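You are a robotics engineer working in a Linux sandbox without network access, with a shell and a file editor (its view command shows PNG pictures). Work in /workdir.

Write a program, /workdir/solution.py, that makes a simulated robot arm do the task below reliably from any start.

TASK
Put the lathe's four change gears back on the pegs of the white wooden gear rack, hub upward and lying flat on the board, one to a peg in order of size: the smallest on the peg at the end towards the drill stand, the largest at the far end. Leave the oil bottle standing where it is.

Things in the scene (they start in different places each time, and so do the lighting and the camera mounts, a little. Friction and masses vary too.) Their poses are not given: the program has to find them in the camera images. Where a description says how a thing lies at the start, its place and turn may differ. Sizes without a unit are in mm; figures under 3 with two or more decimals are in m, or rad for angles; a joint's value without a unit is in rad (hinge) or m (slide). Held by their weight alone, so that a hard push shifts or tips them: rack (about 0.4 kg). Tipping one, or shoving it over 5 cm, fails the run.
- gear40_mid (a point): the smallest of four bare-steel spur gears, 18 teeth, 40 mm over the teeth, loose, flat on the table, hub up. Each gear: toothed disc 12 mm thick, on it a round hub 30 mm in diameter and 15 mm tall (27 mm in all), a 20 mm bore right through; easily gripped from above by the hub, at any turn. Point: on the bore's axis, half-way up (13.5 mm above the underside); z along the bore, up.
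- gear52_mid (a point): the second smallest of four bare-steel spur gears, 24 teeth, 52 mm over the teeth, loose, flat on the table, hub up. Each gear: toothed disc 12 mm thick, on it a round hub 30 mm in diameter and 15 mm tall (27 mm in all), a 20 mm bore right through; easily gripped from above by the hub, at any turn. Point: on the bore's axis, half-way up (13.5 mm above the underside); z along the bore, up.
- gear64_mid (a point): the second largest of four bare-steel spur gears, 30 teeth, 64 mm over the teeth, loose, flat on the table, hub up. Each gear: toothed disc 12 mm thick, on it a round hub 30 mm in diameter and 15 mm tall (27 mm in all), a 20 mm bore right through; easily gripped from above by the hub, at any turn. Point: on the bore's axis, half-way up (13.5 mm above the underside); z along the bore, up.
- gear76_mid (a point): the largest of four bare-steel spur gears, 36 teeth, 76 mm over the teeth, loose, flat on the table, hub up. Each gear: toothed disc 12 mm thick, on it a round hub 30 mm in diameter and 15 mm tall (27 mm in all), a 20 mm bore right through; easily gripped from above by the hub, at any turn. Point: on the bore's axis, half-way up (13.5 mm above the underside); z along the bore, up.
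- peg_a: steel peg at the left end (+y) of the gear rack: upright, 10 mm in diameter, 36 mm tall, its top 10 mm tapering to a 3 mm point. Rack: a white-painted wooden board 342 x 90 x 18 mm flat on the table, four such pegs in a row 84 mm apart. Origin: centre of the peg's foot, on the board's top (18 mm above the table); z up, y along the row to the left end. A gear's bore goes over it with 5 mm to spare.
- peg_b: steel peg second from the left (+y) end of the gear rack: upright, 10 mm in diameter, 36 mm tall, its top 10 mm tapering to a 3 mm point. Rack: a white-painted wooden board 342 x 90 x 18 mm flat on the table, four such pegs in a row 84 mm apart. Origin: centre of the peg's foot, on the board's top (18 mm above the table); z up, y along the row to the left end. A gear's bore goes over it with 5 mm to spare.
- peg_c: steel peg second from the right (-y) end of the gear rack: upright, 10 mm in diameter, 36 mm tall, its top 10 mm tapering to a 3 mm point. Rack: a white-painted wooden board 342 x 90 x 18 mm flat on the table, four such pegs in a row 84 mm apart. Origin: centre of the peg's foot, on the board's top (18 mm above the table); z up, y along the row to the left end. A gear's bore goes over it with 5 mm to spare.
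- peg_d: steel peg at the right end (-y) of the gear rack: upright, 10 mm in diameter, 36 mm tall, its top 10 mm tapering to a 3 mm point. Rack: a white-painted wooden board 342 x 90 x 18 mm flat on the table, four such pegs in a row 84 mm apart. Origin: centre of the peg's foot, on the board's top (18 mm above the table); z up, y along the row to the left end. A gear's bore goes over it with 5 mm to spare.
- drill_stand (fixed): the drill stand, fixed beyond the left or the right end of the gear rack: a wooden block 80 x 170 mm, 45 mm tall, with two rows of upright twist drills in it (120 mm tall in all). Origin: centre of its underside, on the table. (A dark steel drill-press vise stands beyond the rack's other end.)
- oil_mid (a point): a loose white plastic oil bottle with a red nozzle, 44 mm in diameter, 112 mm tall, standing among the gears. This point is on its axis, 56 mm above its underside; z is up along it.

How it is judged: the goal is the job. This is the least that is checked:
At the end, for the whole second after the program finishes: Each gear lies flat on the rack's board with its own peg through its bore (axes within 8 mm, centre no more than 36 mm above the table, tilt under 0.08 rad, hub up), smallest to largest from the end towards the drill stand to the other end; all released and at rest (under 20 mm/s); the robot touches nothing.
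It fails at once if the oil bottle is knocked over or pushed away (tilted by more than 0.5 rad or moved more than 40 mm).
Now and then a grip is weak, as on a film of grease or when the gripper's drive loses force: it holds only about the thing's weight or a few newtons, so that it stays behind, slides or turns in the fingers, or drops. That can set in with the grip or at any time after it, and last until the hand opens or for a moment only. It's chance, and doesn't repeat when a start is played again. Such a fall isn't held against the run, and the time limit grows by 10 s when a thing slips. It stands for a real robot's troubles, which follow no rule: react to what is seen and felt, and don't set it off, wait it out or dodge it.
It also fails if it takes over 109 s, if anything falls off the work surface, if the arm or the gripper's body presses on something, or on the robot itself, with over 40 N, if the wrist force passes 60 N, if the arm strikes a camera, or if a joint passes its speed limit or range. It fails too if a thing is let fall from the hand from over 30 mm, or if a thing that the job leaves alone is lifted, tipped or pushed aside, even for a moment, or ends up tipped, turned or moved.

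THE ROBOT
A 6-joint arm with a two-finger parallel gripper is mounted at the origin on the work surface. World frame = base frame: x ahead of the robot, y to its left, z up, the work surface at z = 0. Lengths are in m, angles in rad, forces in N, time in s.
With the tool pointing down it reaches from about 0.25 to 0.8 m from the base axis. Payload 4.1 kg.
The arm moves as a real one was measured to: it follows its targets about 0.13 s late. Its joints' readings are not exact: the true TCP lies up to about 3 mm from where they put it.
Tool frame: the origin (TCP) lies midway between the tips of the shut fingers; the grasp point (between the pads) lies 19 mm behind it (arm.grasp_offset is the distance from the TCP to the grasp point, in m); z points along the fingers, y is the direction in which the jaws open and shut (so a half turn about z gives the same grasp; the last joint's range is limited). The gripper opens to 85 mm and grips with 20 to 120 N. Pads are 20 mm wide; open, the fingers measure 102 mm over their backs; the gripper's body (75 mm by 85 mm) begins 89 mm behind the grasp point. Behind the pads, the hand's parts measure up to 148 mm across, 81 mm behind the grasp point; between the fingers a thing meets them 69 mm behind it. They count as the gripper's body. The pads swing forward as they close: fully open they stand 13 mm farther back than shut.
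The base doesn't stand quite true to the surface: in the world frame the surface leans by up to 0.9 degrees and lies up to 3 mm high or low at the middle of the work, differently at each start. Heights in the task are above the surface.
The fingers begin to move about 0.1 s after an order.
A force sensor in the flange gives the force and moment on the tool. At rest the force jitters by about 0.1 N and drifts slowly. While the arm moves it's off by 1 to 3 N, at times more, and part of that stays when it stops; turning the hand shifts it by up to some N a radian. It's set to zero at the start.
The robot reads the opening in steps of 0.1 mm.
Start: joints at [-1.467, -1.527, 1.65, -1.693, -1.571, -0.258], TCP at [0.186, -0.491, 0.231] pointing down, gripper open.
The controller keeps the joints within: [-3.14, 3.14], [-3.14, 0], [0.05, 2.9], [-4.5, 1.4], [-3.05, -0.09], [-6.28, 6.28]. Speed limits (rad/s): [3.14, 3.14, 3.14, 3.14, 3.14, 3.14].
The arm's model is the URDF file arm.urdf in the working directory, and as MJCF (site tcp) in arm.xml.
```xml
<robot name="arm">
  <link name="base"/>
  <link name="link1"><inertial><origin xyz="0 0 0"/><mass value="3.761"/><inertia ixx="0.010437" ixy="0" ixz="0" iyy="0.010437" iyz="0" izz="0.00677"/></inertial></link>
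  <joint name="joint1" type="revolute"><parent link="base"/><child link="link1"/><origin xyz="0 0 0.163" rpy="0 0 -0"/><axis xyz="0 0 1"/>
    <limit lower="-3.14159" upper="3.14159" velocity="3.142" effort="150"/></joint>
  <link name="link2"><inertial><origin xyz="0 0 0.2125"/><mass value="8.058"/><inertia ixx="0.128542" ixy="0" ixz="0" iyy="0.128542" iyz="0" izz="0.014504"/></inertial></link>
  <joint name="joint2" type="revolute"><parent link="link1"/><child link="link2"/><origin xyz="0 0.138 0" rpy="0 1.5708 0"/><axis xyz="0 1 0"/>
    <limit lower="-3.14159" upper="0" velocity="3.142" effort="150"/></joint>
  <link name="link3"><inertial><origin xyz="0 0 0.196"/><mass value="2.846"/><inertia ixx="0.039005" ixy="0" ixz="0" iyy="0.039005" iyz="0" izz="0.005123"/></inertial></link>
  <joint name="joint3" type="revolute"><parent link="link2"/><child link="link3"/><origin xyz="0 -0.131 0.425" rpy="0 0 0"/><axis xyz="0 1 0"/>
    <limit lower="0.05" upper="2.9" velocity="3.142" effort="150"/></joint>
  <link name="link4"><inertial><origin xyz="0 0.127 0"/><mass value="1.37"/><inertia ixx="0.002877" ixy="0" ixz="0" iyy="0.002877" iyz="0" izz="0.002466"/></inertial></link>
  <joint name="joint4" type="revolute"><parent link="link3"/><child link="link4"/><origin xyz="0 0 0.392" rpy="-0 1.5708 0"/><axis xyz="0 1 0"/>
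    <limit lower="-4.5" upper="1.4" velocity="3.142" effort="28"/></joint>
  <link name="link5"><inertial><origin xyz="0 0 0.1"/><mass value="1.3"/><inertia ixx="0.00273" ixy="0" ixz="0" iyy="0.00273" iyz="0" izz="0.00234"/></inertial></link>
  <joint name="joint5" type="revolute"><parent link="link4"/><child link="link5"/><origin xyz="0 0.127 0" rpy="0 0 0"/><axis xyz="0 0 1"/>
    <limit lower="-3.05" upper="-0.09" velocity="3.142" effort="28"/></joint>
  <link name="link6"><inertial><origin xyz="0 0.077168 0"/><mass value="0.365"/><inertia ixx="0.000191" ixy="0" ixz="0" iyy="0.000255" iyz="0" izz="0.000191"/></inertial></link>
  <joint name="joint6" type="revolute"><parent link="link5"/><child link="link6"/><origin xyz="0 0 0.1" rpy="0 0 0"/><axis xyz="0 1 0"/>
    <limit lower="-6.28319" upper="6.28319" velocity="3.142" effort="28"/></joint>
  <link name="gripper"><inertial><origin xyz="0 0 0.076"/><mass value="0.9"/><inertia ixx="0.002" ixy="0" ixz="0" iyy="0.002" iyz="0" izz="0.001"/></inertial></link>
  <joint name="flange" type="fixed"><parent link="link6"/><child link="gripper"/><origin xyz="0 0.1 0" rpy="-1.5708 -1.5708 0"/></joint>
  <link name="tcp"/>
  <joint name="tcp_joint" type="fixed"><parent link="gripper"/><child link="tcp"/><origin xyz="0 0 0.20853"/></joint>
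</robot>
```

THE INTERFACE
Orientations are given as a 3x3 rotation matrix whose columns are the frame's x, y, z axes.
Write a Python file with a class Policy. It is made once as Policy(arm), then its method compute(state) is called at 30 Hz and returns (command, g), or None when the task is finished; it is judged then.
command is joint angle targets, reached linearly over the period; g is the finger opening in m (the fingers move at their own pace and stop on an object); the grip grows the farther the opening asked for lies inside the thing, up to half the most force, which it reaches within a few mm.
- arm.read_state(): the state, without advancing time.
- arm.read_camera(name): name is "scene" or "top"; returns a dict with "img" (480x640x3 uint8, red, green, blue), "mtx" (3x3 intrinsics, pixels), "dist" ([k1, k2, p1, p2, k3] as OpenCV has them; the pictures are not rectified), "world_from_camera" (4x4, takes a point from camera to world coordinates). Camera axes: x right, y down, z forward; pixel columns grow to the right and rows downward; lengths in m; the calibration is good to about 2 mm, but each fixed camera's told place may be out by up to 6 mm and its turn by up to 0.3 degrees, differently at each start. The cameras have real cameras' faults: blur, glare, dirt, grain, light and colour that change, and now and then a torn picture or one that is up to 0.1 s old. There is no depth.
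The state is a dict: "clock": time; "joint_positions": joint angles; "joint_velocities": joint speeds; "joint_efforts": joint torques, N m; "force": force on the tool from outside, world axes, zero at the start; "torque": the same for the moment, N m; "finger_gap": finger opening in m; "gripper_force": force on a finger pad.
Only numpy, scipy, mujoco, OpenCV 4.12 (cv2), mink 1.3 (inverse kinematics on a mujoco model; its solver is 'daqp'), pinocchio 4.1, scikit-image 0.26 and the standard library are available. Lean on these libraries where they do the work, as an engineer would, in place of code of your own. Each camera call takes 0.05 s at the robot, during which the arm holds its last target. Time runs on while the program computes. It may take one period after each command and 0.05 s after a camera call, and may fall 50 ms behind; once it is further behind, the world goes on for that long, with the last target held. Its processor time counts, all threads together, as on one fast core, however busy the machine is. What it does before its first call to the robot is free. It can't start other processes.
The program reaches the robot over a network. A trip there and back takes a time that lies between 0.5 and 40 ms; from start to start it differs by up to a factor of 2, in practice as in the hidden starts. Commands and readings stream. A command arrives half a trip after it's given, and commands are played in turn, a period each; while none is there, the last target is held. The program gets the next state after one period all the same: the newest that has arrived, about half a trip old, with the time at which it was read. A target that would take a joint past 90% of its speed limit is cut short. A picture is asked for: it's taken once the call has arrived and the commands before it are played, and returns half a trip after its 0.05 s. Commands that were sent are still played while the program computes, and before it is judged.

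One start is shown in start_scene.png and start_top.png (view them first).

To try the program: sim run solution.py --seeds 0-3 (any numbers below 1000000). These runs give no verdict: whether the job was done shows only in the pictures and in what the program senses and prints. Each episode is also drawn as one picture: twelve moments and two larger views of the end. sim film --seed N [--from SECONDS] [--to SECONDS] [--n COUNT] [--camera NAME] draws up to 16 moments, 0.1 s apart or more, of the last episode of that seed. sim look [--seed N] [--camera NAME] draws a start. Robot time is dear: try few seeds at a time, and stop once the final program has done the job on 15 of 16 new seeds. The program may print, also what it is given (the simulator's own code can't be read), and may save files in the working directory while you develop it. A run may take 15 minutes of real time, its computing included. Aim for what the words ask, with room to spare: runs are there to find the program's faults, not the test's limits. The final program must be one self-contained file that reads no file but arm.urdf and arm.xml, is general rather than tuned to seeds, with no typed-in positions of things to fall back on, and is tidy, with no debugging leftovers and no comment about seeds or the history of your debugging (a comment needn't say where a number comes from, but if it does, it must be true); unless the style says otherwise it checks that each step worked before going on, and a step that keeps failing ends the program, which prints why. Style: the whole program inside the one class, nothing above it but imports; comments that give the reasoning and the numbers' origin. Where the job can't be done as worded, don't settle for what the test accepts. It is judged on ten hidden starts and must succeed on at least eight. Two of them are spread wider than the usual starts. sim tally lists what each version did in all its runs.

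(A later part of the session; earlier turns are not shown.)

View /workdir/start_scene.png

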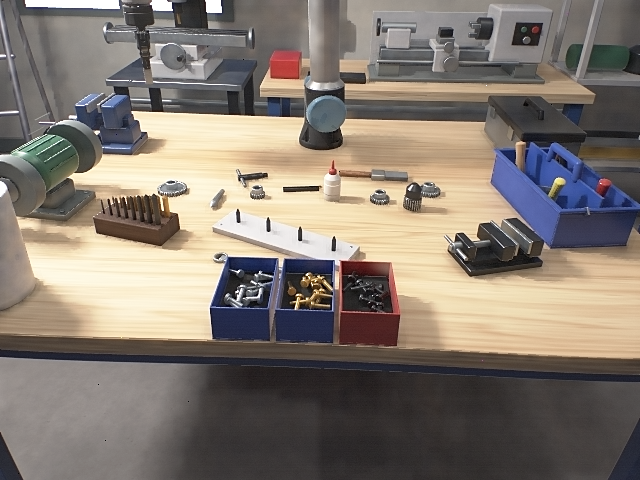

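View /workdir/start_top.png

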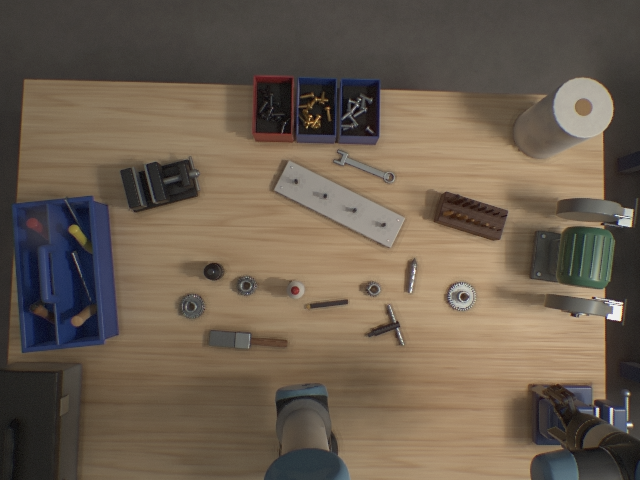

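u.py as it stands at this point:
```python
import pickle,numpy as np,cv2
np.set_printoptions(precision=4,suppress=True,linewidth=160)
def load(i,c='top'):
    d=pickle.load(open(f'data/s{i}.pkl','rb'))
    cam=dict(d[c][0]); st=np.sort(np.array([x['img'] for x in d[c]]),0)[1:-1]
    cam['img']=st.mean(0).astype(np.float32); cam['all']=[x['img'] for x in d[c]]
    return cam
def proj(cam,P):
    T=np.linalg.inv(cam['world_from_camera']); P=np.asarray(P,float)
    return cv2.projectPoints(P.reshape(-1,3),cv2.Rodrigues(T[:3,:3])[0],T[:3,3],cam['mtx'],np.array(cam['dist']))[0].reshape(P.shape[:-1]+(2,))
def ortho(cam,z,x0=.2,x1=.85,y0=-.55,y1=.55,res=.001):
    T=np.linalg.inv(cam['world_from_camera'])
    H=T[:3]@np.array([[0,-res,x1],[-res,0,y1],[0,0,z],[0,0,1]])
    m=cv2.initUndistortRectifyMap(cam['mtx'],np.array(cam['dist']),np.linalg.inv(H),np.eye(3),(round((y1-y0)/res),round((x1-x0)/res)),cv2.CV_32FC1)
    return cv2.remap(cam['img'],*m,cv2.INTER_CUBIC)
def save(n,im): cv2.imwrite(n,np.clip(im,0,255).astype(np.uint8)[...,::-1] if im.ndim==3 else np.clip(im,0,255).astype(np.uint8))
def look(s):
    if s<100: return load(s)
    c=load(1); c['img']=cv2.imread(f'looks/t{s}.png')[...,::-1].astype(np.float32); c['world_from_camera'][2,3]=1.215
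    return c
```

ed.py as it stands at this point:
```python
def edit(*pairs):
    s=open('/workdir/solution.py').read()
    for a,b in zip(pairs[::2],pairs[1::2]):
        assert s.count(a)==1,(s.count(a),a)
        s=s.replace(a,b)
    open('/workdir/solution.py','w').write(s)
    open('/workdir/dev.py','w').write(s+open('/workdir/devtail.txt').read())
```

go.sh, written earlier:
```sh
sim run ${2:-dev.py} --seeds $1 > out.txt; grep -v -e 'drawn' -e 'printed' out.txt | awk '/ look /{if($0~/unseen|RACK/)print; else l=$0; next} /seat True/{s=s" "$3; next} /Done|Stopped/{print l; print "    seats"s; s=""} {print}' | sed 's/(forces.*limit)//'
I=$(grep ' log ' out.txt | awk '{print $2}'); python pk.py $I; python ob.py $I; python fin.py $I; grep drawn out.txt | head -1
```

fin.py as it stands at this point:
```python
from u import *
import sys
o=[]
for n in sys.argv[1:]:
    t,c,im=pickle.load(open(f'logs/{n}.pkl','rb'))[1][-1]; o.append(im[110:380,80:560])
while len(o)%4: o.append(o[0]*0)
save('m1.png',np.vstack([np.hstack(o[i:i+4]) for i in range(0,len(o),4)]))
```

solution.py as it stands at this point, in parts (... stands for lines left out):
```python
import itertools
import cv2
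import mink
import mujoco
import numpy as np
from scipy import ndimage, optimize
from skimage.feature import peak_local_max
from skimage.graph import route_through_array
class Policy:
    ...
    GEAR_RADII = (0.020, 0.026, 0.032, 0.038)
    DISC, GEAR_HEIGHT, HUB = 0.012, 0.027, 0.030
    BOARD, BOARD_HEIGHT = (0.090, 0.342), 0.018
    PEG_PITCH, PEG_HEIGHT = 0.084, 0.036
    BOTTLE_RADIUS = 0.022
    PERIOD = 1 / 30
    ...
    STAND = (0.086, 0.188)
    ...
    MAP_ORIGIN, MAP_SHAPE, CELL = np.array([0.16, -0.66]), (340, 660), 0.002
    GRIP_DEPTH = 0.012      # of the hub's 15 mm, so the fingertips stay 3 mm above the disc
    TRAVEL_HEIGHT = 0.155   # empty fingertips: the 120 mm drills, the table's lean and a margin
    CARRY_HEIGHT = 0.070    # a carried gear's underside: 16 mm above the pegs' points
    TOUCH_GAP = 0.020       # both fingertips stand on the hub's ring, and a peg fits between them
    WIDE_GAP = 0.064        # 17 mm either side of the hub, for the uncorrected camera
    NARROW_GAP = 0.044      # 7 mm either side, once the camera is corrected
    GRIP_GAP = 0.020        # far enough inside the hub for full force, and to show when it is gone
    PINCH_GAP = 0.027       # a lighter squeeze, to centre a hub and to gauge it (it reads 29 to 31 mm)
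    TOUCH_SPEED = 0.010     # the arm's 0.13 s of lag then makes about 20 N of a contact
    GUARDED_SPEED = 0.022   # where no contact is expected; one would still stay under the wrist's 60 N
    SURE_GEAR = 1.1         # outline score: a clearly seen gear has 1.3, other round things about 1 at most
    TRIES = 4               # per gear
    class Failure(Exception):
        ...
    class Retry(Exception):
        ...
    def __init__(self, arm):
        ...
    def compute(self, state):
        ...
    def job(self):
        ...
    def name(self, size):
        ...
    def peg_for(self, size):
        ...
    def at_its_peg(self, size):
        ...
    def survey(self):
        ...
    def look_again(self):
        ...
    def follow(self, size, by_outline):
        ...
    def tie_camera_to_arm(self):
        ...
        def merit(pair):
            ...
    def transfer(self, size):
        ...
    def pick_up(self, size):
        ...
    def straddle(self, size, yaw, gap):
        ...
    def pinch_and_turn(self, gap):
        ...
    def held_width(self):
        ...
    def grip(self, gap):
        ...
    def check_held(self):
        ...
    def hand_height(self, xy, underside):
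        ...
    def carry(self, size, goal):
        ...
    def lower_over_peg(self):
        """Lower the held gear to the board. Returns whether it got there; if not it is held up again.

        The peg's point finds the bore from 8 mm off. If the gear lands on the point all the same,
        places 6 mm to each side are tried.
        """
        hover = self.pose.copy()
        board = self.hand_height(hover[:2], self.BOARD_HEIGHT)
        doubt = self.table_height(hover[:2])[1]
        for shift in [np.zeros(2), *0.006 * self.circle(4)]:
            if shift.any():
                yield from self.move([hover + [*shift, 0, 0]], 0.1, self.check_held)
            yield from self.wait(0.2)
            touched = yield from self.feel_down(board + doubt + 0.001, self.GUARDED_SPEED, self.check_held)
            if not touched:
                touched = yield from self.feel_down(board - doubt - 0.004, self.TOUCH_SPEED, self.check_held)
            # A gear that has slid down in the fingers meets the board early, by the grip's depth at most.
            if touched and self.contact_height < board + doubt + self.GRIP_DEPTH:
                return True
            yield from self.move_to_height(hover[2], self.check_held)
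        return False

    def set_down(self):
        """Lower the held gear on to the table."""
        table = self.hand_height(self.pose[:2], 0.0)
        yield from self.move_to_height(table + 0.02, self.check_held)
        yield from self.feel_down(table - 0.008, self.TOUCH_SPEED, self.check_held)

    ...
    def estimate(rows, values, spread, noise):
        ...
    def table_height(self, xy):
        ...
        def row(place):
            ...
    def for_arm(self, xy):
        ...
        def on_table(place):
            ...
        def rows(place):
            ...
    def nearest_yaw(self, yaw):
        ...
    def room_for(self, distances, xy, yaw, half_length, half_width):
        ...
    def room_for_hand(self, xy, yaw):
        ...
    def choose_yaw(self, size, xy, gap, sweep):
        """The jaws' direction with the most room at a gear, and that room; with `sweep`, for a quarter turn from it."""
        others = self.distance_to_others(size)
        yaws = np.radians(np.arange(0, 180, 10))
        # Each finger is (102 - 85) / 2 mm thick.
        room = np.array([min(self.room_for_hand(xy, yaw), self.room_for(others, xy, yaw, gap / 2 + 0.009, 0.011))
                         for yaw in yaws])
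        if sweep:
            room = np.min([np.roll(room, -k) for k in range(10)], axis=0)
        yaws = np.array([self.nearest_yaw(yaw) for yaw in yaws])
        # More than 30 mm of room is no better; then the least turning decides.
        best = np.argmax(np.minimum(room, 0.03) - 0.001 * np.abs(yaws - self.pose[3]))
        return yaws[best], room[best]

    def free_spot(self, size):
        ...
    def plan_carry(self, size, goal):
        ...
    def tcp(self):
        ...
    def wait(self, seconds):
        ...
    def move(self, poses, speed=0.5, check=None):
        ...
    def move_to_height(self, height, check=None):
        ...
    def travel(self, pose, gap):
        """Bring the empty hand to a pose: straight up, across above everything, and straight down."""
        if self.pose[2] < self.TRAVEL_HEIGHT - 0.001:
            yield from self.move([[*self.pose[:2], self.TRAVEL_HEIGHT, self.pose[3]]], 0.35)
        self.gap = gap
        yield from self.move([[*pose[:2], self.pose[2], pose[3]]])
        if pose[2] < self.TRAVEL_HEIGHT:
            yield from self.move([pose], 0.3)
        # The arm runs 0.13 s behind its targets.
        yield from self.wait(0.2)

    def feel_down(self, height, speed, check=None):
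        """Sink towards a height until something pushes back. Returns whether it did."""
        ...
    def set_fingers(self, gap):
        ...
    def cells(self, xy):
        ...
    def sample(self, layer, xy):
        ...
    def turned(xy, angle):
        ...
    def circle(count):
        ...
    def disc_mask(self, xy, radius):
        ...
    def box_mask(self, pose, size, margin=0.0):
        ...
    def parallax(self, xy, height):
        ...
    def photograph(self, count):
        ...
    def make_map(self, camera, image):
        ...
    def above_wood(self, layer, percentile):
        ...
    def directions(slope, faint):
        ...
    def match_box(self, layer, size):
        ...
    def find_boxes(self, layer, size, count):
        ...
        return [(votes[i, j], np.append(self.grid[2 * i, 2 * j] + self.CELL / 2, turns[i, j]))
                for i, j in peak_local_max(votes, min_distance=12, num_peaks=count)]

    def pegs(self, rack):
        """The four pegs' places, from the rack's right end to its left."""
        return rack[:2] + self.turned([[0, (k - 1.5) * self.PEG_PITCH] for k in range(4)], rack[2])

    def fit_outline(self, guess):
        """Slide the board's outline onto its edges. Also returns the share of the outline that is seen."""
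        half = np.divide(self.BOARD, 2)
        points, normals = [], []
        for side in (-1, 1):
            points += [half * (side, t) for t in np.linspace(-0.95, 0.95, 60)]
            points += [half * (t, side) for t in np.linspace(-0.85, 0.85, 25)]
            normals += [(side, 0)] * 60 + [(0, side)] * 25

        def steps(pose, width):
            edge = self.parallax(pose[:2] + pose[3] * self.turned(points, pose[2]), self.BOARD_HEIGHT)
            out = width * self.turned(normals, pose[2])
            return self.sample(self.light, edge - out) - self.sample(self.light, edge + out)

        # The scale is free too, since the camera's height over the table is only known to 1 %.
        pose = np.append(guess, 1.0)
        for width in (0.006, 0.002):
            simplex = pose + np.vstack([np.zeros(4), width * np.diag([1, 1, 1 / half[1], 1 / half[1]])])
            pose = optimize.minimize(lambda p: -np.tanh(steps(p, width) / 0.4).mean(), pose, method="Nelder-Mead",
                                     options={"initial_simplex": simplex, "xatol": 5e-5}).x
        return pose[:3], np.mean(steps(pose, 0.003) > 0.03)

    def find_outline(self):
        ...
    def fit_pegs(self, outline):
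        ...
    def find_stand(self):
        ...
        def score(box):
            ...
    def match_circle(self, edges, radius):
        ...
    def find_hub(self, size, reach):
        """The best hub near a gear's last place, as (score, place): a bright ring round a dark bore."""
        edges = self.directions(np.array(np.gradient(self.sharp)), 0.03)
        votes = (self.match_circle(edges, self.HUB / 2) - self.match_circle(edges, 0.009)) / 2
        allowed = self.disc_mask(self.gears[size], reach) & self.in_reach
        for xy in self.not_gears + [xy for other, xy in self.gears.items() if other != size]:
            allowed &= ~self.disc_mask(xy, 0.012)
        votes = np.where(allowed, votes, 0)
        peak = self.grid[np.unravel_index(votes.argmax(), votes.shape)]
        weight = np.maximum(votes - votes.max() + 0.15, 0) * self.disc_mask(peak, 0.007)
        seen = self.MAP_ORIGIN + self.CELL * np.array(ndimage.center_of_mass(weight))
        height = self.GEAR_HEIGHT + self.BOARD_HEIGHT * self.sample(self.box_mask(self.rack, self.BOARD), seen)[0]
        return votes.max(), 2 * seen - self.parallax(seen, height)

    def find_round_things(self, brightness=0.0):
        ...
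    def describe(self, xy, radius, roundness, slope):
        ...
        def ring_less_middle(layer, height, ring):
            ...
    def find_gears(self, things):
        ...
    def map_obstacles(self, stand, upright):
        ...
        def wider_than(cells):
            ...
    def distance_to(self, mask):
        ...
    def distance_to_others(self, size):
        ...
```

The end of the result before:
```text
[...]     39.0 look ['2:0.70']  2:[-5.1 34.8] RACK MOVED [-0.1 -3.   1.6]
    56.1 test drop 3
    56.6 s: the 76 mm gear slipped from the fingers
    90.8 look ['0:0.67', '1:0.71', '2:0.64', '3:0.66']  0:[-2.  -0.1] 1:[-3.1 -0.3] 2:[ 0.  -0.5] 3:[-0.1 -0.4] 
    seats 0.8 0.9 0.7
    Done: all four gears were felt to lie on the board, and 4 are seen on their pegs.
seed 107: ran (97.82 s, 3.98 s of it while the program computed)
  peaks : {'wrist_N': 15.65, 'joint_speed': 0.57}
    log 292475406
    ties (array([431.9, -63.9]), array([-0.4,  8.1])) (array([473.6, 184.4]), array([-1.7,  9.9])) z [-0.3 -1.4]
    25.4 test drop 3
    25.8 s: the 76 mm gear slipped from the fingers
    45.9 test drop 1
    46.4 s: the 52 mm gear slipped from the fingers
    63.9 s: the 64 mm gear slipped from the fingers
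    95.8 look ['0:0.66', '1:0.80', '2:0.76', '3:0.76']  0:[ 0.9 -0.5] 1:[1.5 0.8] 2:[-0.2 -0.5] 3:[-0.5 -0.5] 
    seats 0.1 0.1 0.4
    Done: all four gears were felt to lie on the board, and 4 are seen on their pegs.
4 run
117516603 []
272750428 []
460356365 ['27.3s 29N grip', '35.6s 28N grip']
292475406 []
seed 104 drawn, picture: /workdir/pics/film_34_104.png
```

```bash
cd /workdir; cat > seq.py <<'E'
from u import *
import sys
rows=[]
for n in sys.argv[1:]:
    L,M,PL,*_=pickle.load(open(f'logs/{n}.pkl','rb')); e=np.array([p[0][-1] for p in PL]); x,y=(e.max(0)+e.min(0))/2; o=[]
    for t,c,im in M[2:10]:
        c['img']=im; p=ortho(c,.02,x-.14,x+.11,y-.245,y+.245,.001); cv2.putText(p,'%.0f'%t,(3,18),0,.6,(255,0,0),2); o.append(p)
    o+=[o[0]*0]*(8-len(o)); rows+=[np.hstack(o[:4]),np.hstack(o[4:])]
save('m1.png',np.vstack(rows))
E
python seq.py $(grep ' log ' out.txt | awk '{print $2}')
```

View /workdir/m1.png

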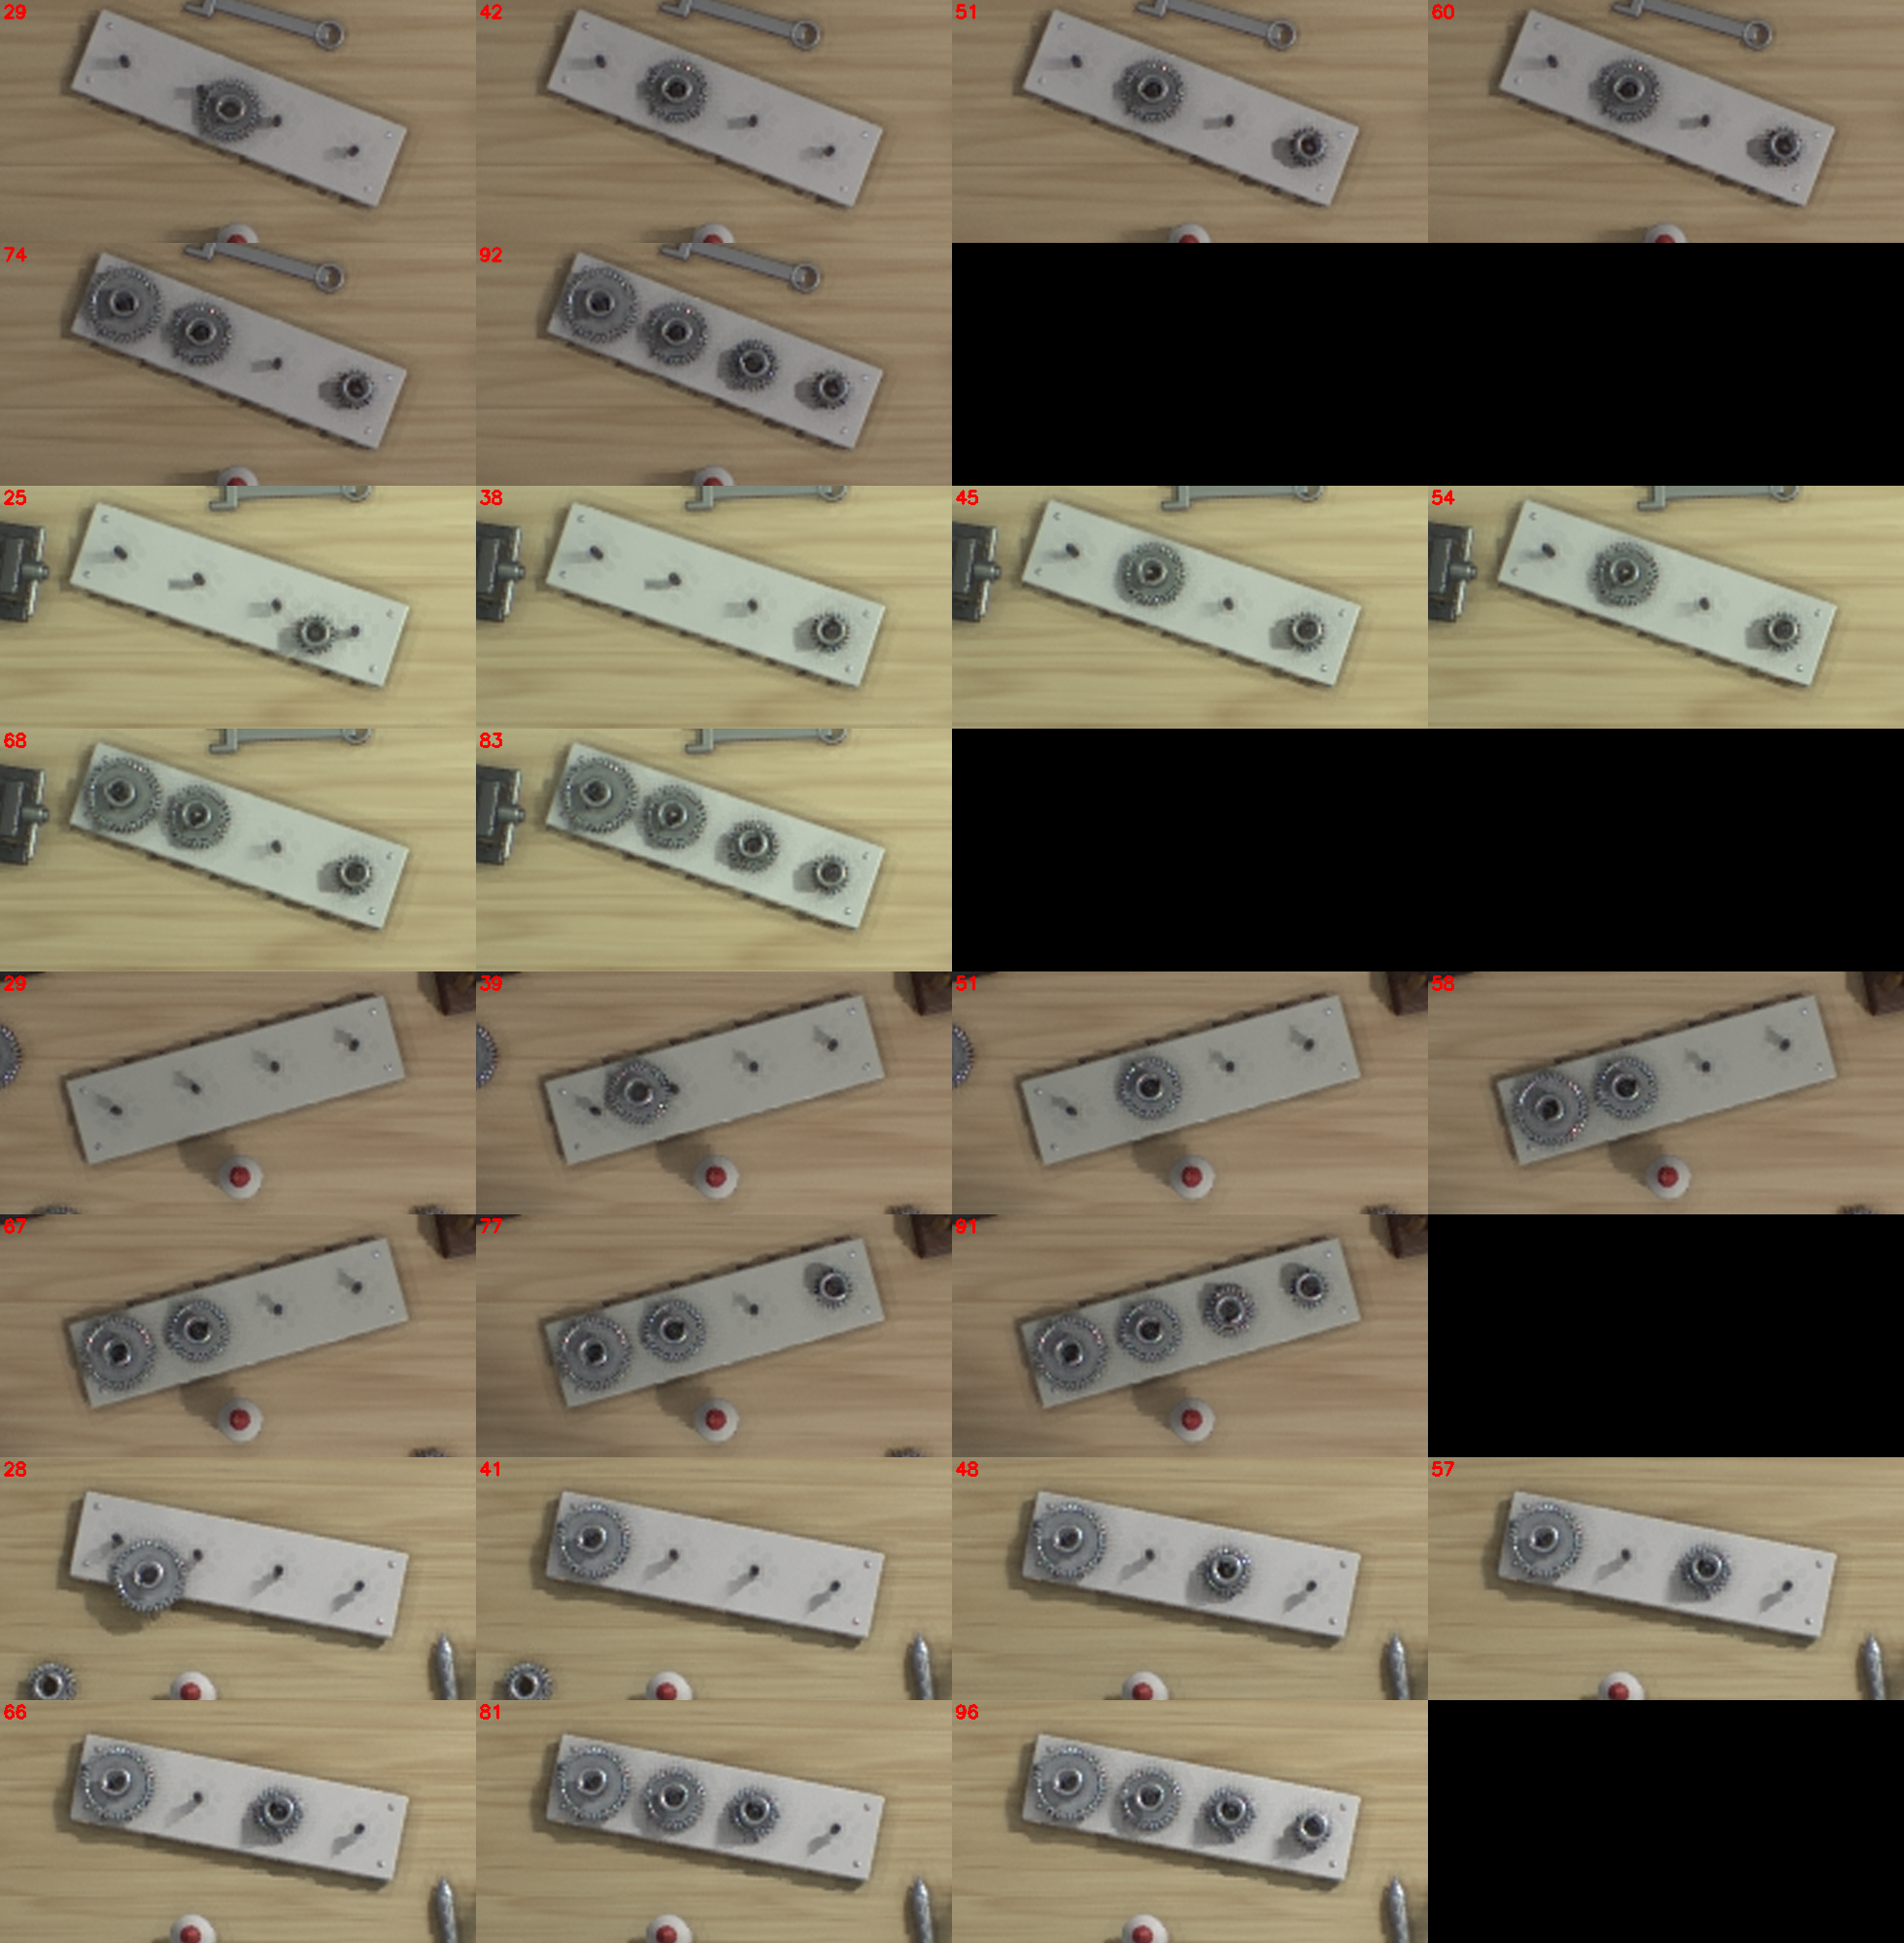

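```bash
cd /workdir; python - <<'E'
from ed import edit
edit('''        others = self.distance_to_others(size)
        yaws =''','''        others = self.distance_to_others(size)
        if self.on_board(xy):
            # Up there it is not the board that is in the fingers' way but its pegs.
            others = self.distance_to(np.any([self.disc_mask(peg, 0.006) for peg in self.pegs(self.rack)
                                              if not np.allclose(peg, xy)], axis=0))
        yaws =''',
"self.BOARD_HEIGHT * self.sample(self.box_mask(self.rack, self.BOARD), seen)[0]","self.BOARD_HEIGHT * self.on_board(seen)",
"    def fit_outline(",'''    def on_board(self, xy):
        return bool(np.all(np.abs(self.turned(xy - self.rack[:2], -self.rack[2])) < np.divide(self.BOARD, 2)))

    def fit_outline(''',
'''        yield from self.move_to_height(table + 0.02, self.check_held)
        yield from self.feel_down(table - 0.008, self.TOUCH_SPEED, self.check_held)
''','''        yield from self.move_to_height(table + 0.03, self.check_held)
        yield from self.lower_to(table)

    def lower_to(self, height):
        """Lower the held gear until it lands, which is expected at this height. Returns whether it did."""
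        doubt = self.table_height(self.pose[:2])[1]
        yield from self.wait(0.2)
        return ((yield from self.feel_down(height + doubt + 0.001, self.GUARDED_SPEED, self.check_held))
                or (yield from self.feel_down(height - doubt - 0.005, self.TOUCH_SPEED, self.check_held)))
''',
'''            yield from self.wait(0.2)
            touched = yield from self.feel_down(board + doubt + 0.001, self.GUARDED_SPEED, self.check_held)
            if not touched:
                touched = yield from self.feel_down(board - doubt - 0.004, self.TOUCH_SPEED, self.check_held)
''','''            touched = yield from self.lower_to(board)
''')
E
sed -i 's/(.095,.06)/(.118,.078)/' droptail.txt; cat dev.py droptail.txt > drop.py; bash go.sh 119,121,125,141 drop.py;python seq.py $(grep ' log ' out.txt | awk '{print $2}')
```

View /workdir/m1.png

```text
seed 119: ran (86.48 s, 8.98 s of it while the program computed)
  peaks : {'wrist_N': 17.54, 'joint_speed': 0.82}
    log 493452792
    ties (array([ 409.6, -199.9]), array([ 0.5, -4.1])) (array([ 555.4, -423.8]), array([ 1.6, -6.4])) z [-2.5 -3.1]
    26.3 test drop 0
    26.7 s: the 40 mm gear slipped from the fingers
    33.3 look ['0:0.31', '0:0.34', '0:0.32', '0:0.34', '0:0.31', '0:0.33'] unseen {0} 0:[-155.2  100.7] 
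    39.4 test drop 1
    40.0 s: the 52 mm gear slipped from the fingers
    46.9 look ['0:0.32', '0:0.35', '1:0.34', '1:0.36', '0:0.30', '0:0.33', '1:0.32', '1:0.37', '0:0.32', '0:0.34', '1:0.30', '1:0.37'] unseen {0, 1} 0:[-155.2  100.7] 1:[-157.4 -250.6] 
    66.0 look ['0:0.33', '0:0.36', '1:0.34', '1:0.38', '2:0.66', '0:0.31', '0:0.35', '1:0.32', '1:0.38', '2:0.64', '0:0.32', '0:0.34', '1:0.31', '1:0.39', '2:0.66'] unseen {0, 1} 0:[-155.2  100.7] 1:[-157.4 -250.6] 2:[-2.7  0.3] 
    84.2 look ['0:0.32', '0:0.34', '1:0.34', '1:0.39', '2:0.67', '3:0.64', '0:0.33', '0:0.34', '1:0.32', '1:0.39', '2:0.65', '3:0.65', '0:0.32', '0:0.34', '1:0.32', '1:0.38', '2:0.67', '3:0.65'] unseen {0, 1} 0:[-155.2  100.7] 1:[-157.4 -250.6] 2:[-2.7  0.3] 3:[0.2 0. ] 
    20.1 look []  
    seats 0.6 0.6
    Stopped: the 40 mm gear is nowhere to be seen
seed 121: ran (93.47 s, 7.55 s of it while the program computed)
  peaks : {'wrist_N': 15.66, 'joint_speed': 0.82}
    log 377843523
    ties (array([ 373.5, -470.6]), array([8.7, 6.7])) (array([486.5, 222.8]), array([3.7, 7.9])) z [-2.  1.]
    24.8 test drop 3
    25.2 s: the 76 mm gear slipped from the fingers
    46.6 test drop 0
    47.2 s: the 40 mm gear slipped from the fingers
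    53.5 look ['0:0.31', '0:0.36', '3:0.67', '0:0.30', '0:0.39', '3:0.65', '0:0.30', '0:0.40', '3:0.67'] unseen {0} 0:[  19.6 -239.4] 3:[ 0.3 -1.6] RACK MOVED [ 1.7  1.9 22.8]
    71.9 look ['0:0.31', '0:0.36', '1:0.76', '3:0.65', '0:0.31', '0:0.33', '1:0.77', '3:0.66', '0:0.31', '0:0.32', '1:0.76', '3:0.67'] unseen {0} 0:[  19.6 -239.4] 1:[-0.3 -0.7] 3:[ 0.3 -1.5] 
    91.2 look ['0:0.28', '0:0.32', '1:0.77', '2:0.78', '3:0.67', '0:0.30', '0:0.32', '1:0.76', '2:0.77', '3:0.66', '0:0.28', '0:0.32', '1:0.75', '2:0.77', '3:0.67'] unseen {0} 0:[  19.6 -239.4] 1:[-0.4 -0.7] 2:[ 0.2 -0.7] 3:[ 0.3 -1.5] 
    39.5 look ['3:0.75']  3:[ 0.3 -1.3] 
    seats 0.8 0.5 0.5
    Stopped: the 40 mm gear is nowhere to be seen
seed 125: stopped at 59.74 s: the force at the wrist passed 60 N (59.74 s, 5.18 s of it while the program computed)
  peaks : {'wrist_N': 60.55, 'joint_speed': 0.82}
    log 553607127
    ties (array([ 381.8, -304.5]), array([5.5, 2.1])) (array([480.7, 128.6]), array([4.3, 2.1])) z [-3.  -0.8]
    24.8 s: the 40 mm gear slipped from the fingers
    33.8 test drop 0
    34.2 s: the 40 mm gear slipped from the fingers
    41.2 look ['0:0.15', '0:0.38', '0:0.14', '0:0.38', '0:0.16', '0:0.37'] unseen {0} 0:[-147.4  -60.3] RACK MOVED [  2.    0.  -21.9]
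    49.1 test drop 1
    49.6 s: the 52 mm gear slipped from the fingers
    56.3 look ['0:0.16', '0:0.41', '0:0.15', '0:0.37', '0:0.14', '0:0.37'] unseen {0} 0:[-150.6  -60.8] RACK MOVED [ 2.2  0.5 -8.2]
seed 141: ran (103.02 s, 7.69 s of it while the program computed)
  peaks : {'wrist_N': 14.6, 'joint_speed': 0.82}
    log 336477553
    ties (array([ 416.2, -248.1]), array([2.8, 4.2])) (array([484.5, 129.8]), array([1.6, 4.3])) z [1.6 3.3]
    24.8 test drop 2
    25.2 s: the 64 mm gear slipped from the fingers
    43.6 s: the 52 mm gear slipped from the fingers
    52.9 test drop 1
    53.4 s: the 52 mm gear slipped from the fingers
    59.8 look ['1:0.37', '1:0.39', '2:0.79', '1:0.37', '1:0.39', '2:0.79', '1:0.38', '1:0.39', '2:0.79'] unseen {1} 1:[-83.8 199.4] 2:[ 1.  -0.1] 
    78.4 look ['0:0.57', '1:0.38', '1:0.39', '2:0.79', '0:0.56', '1:0.38', '1:0.39', '2:0.79', '0:0.57', '1:0.38', '1:0.40', '2:0.79'] unseen {1} 0:[-1.  0.] 1:[-83.8 199.4] 2:[ 1.  -0.1] 
       high carry 3
    100.8 look ['0:0.57', '1:0.37', '1:0.39', '2:0.80', '3:0.72', '0:0.55', '1:0.38', '1:0.40', '2:0.79', '3:0.71', '0:0.57', '1:0.38', '1:0.40', '2:0.79', '3:0.71'] unseen {1} 0:[-1.  0.] 1:[-83.8 199.4] 2:[ 1.  -0.1] 3:[-1.  -1.4] 
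    45.1 look ['2:0.83']  2:[-0.5 -1.3] 
    seats 0.6 0.6 1.0
    Stopped: the 52 mm gear is nowhere to be seen
4 run
493452792 ['37.5s 26N grip']
377843523 []
553607127 []
336477553 []
seed 119 drawn, picture: /workdir/pics/film_38_119.png
```

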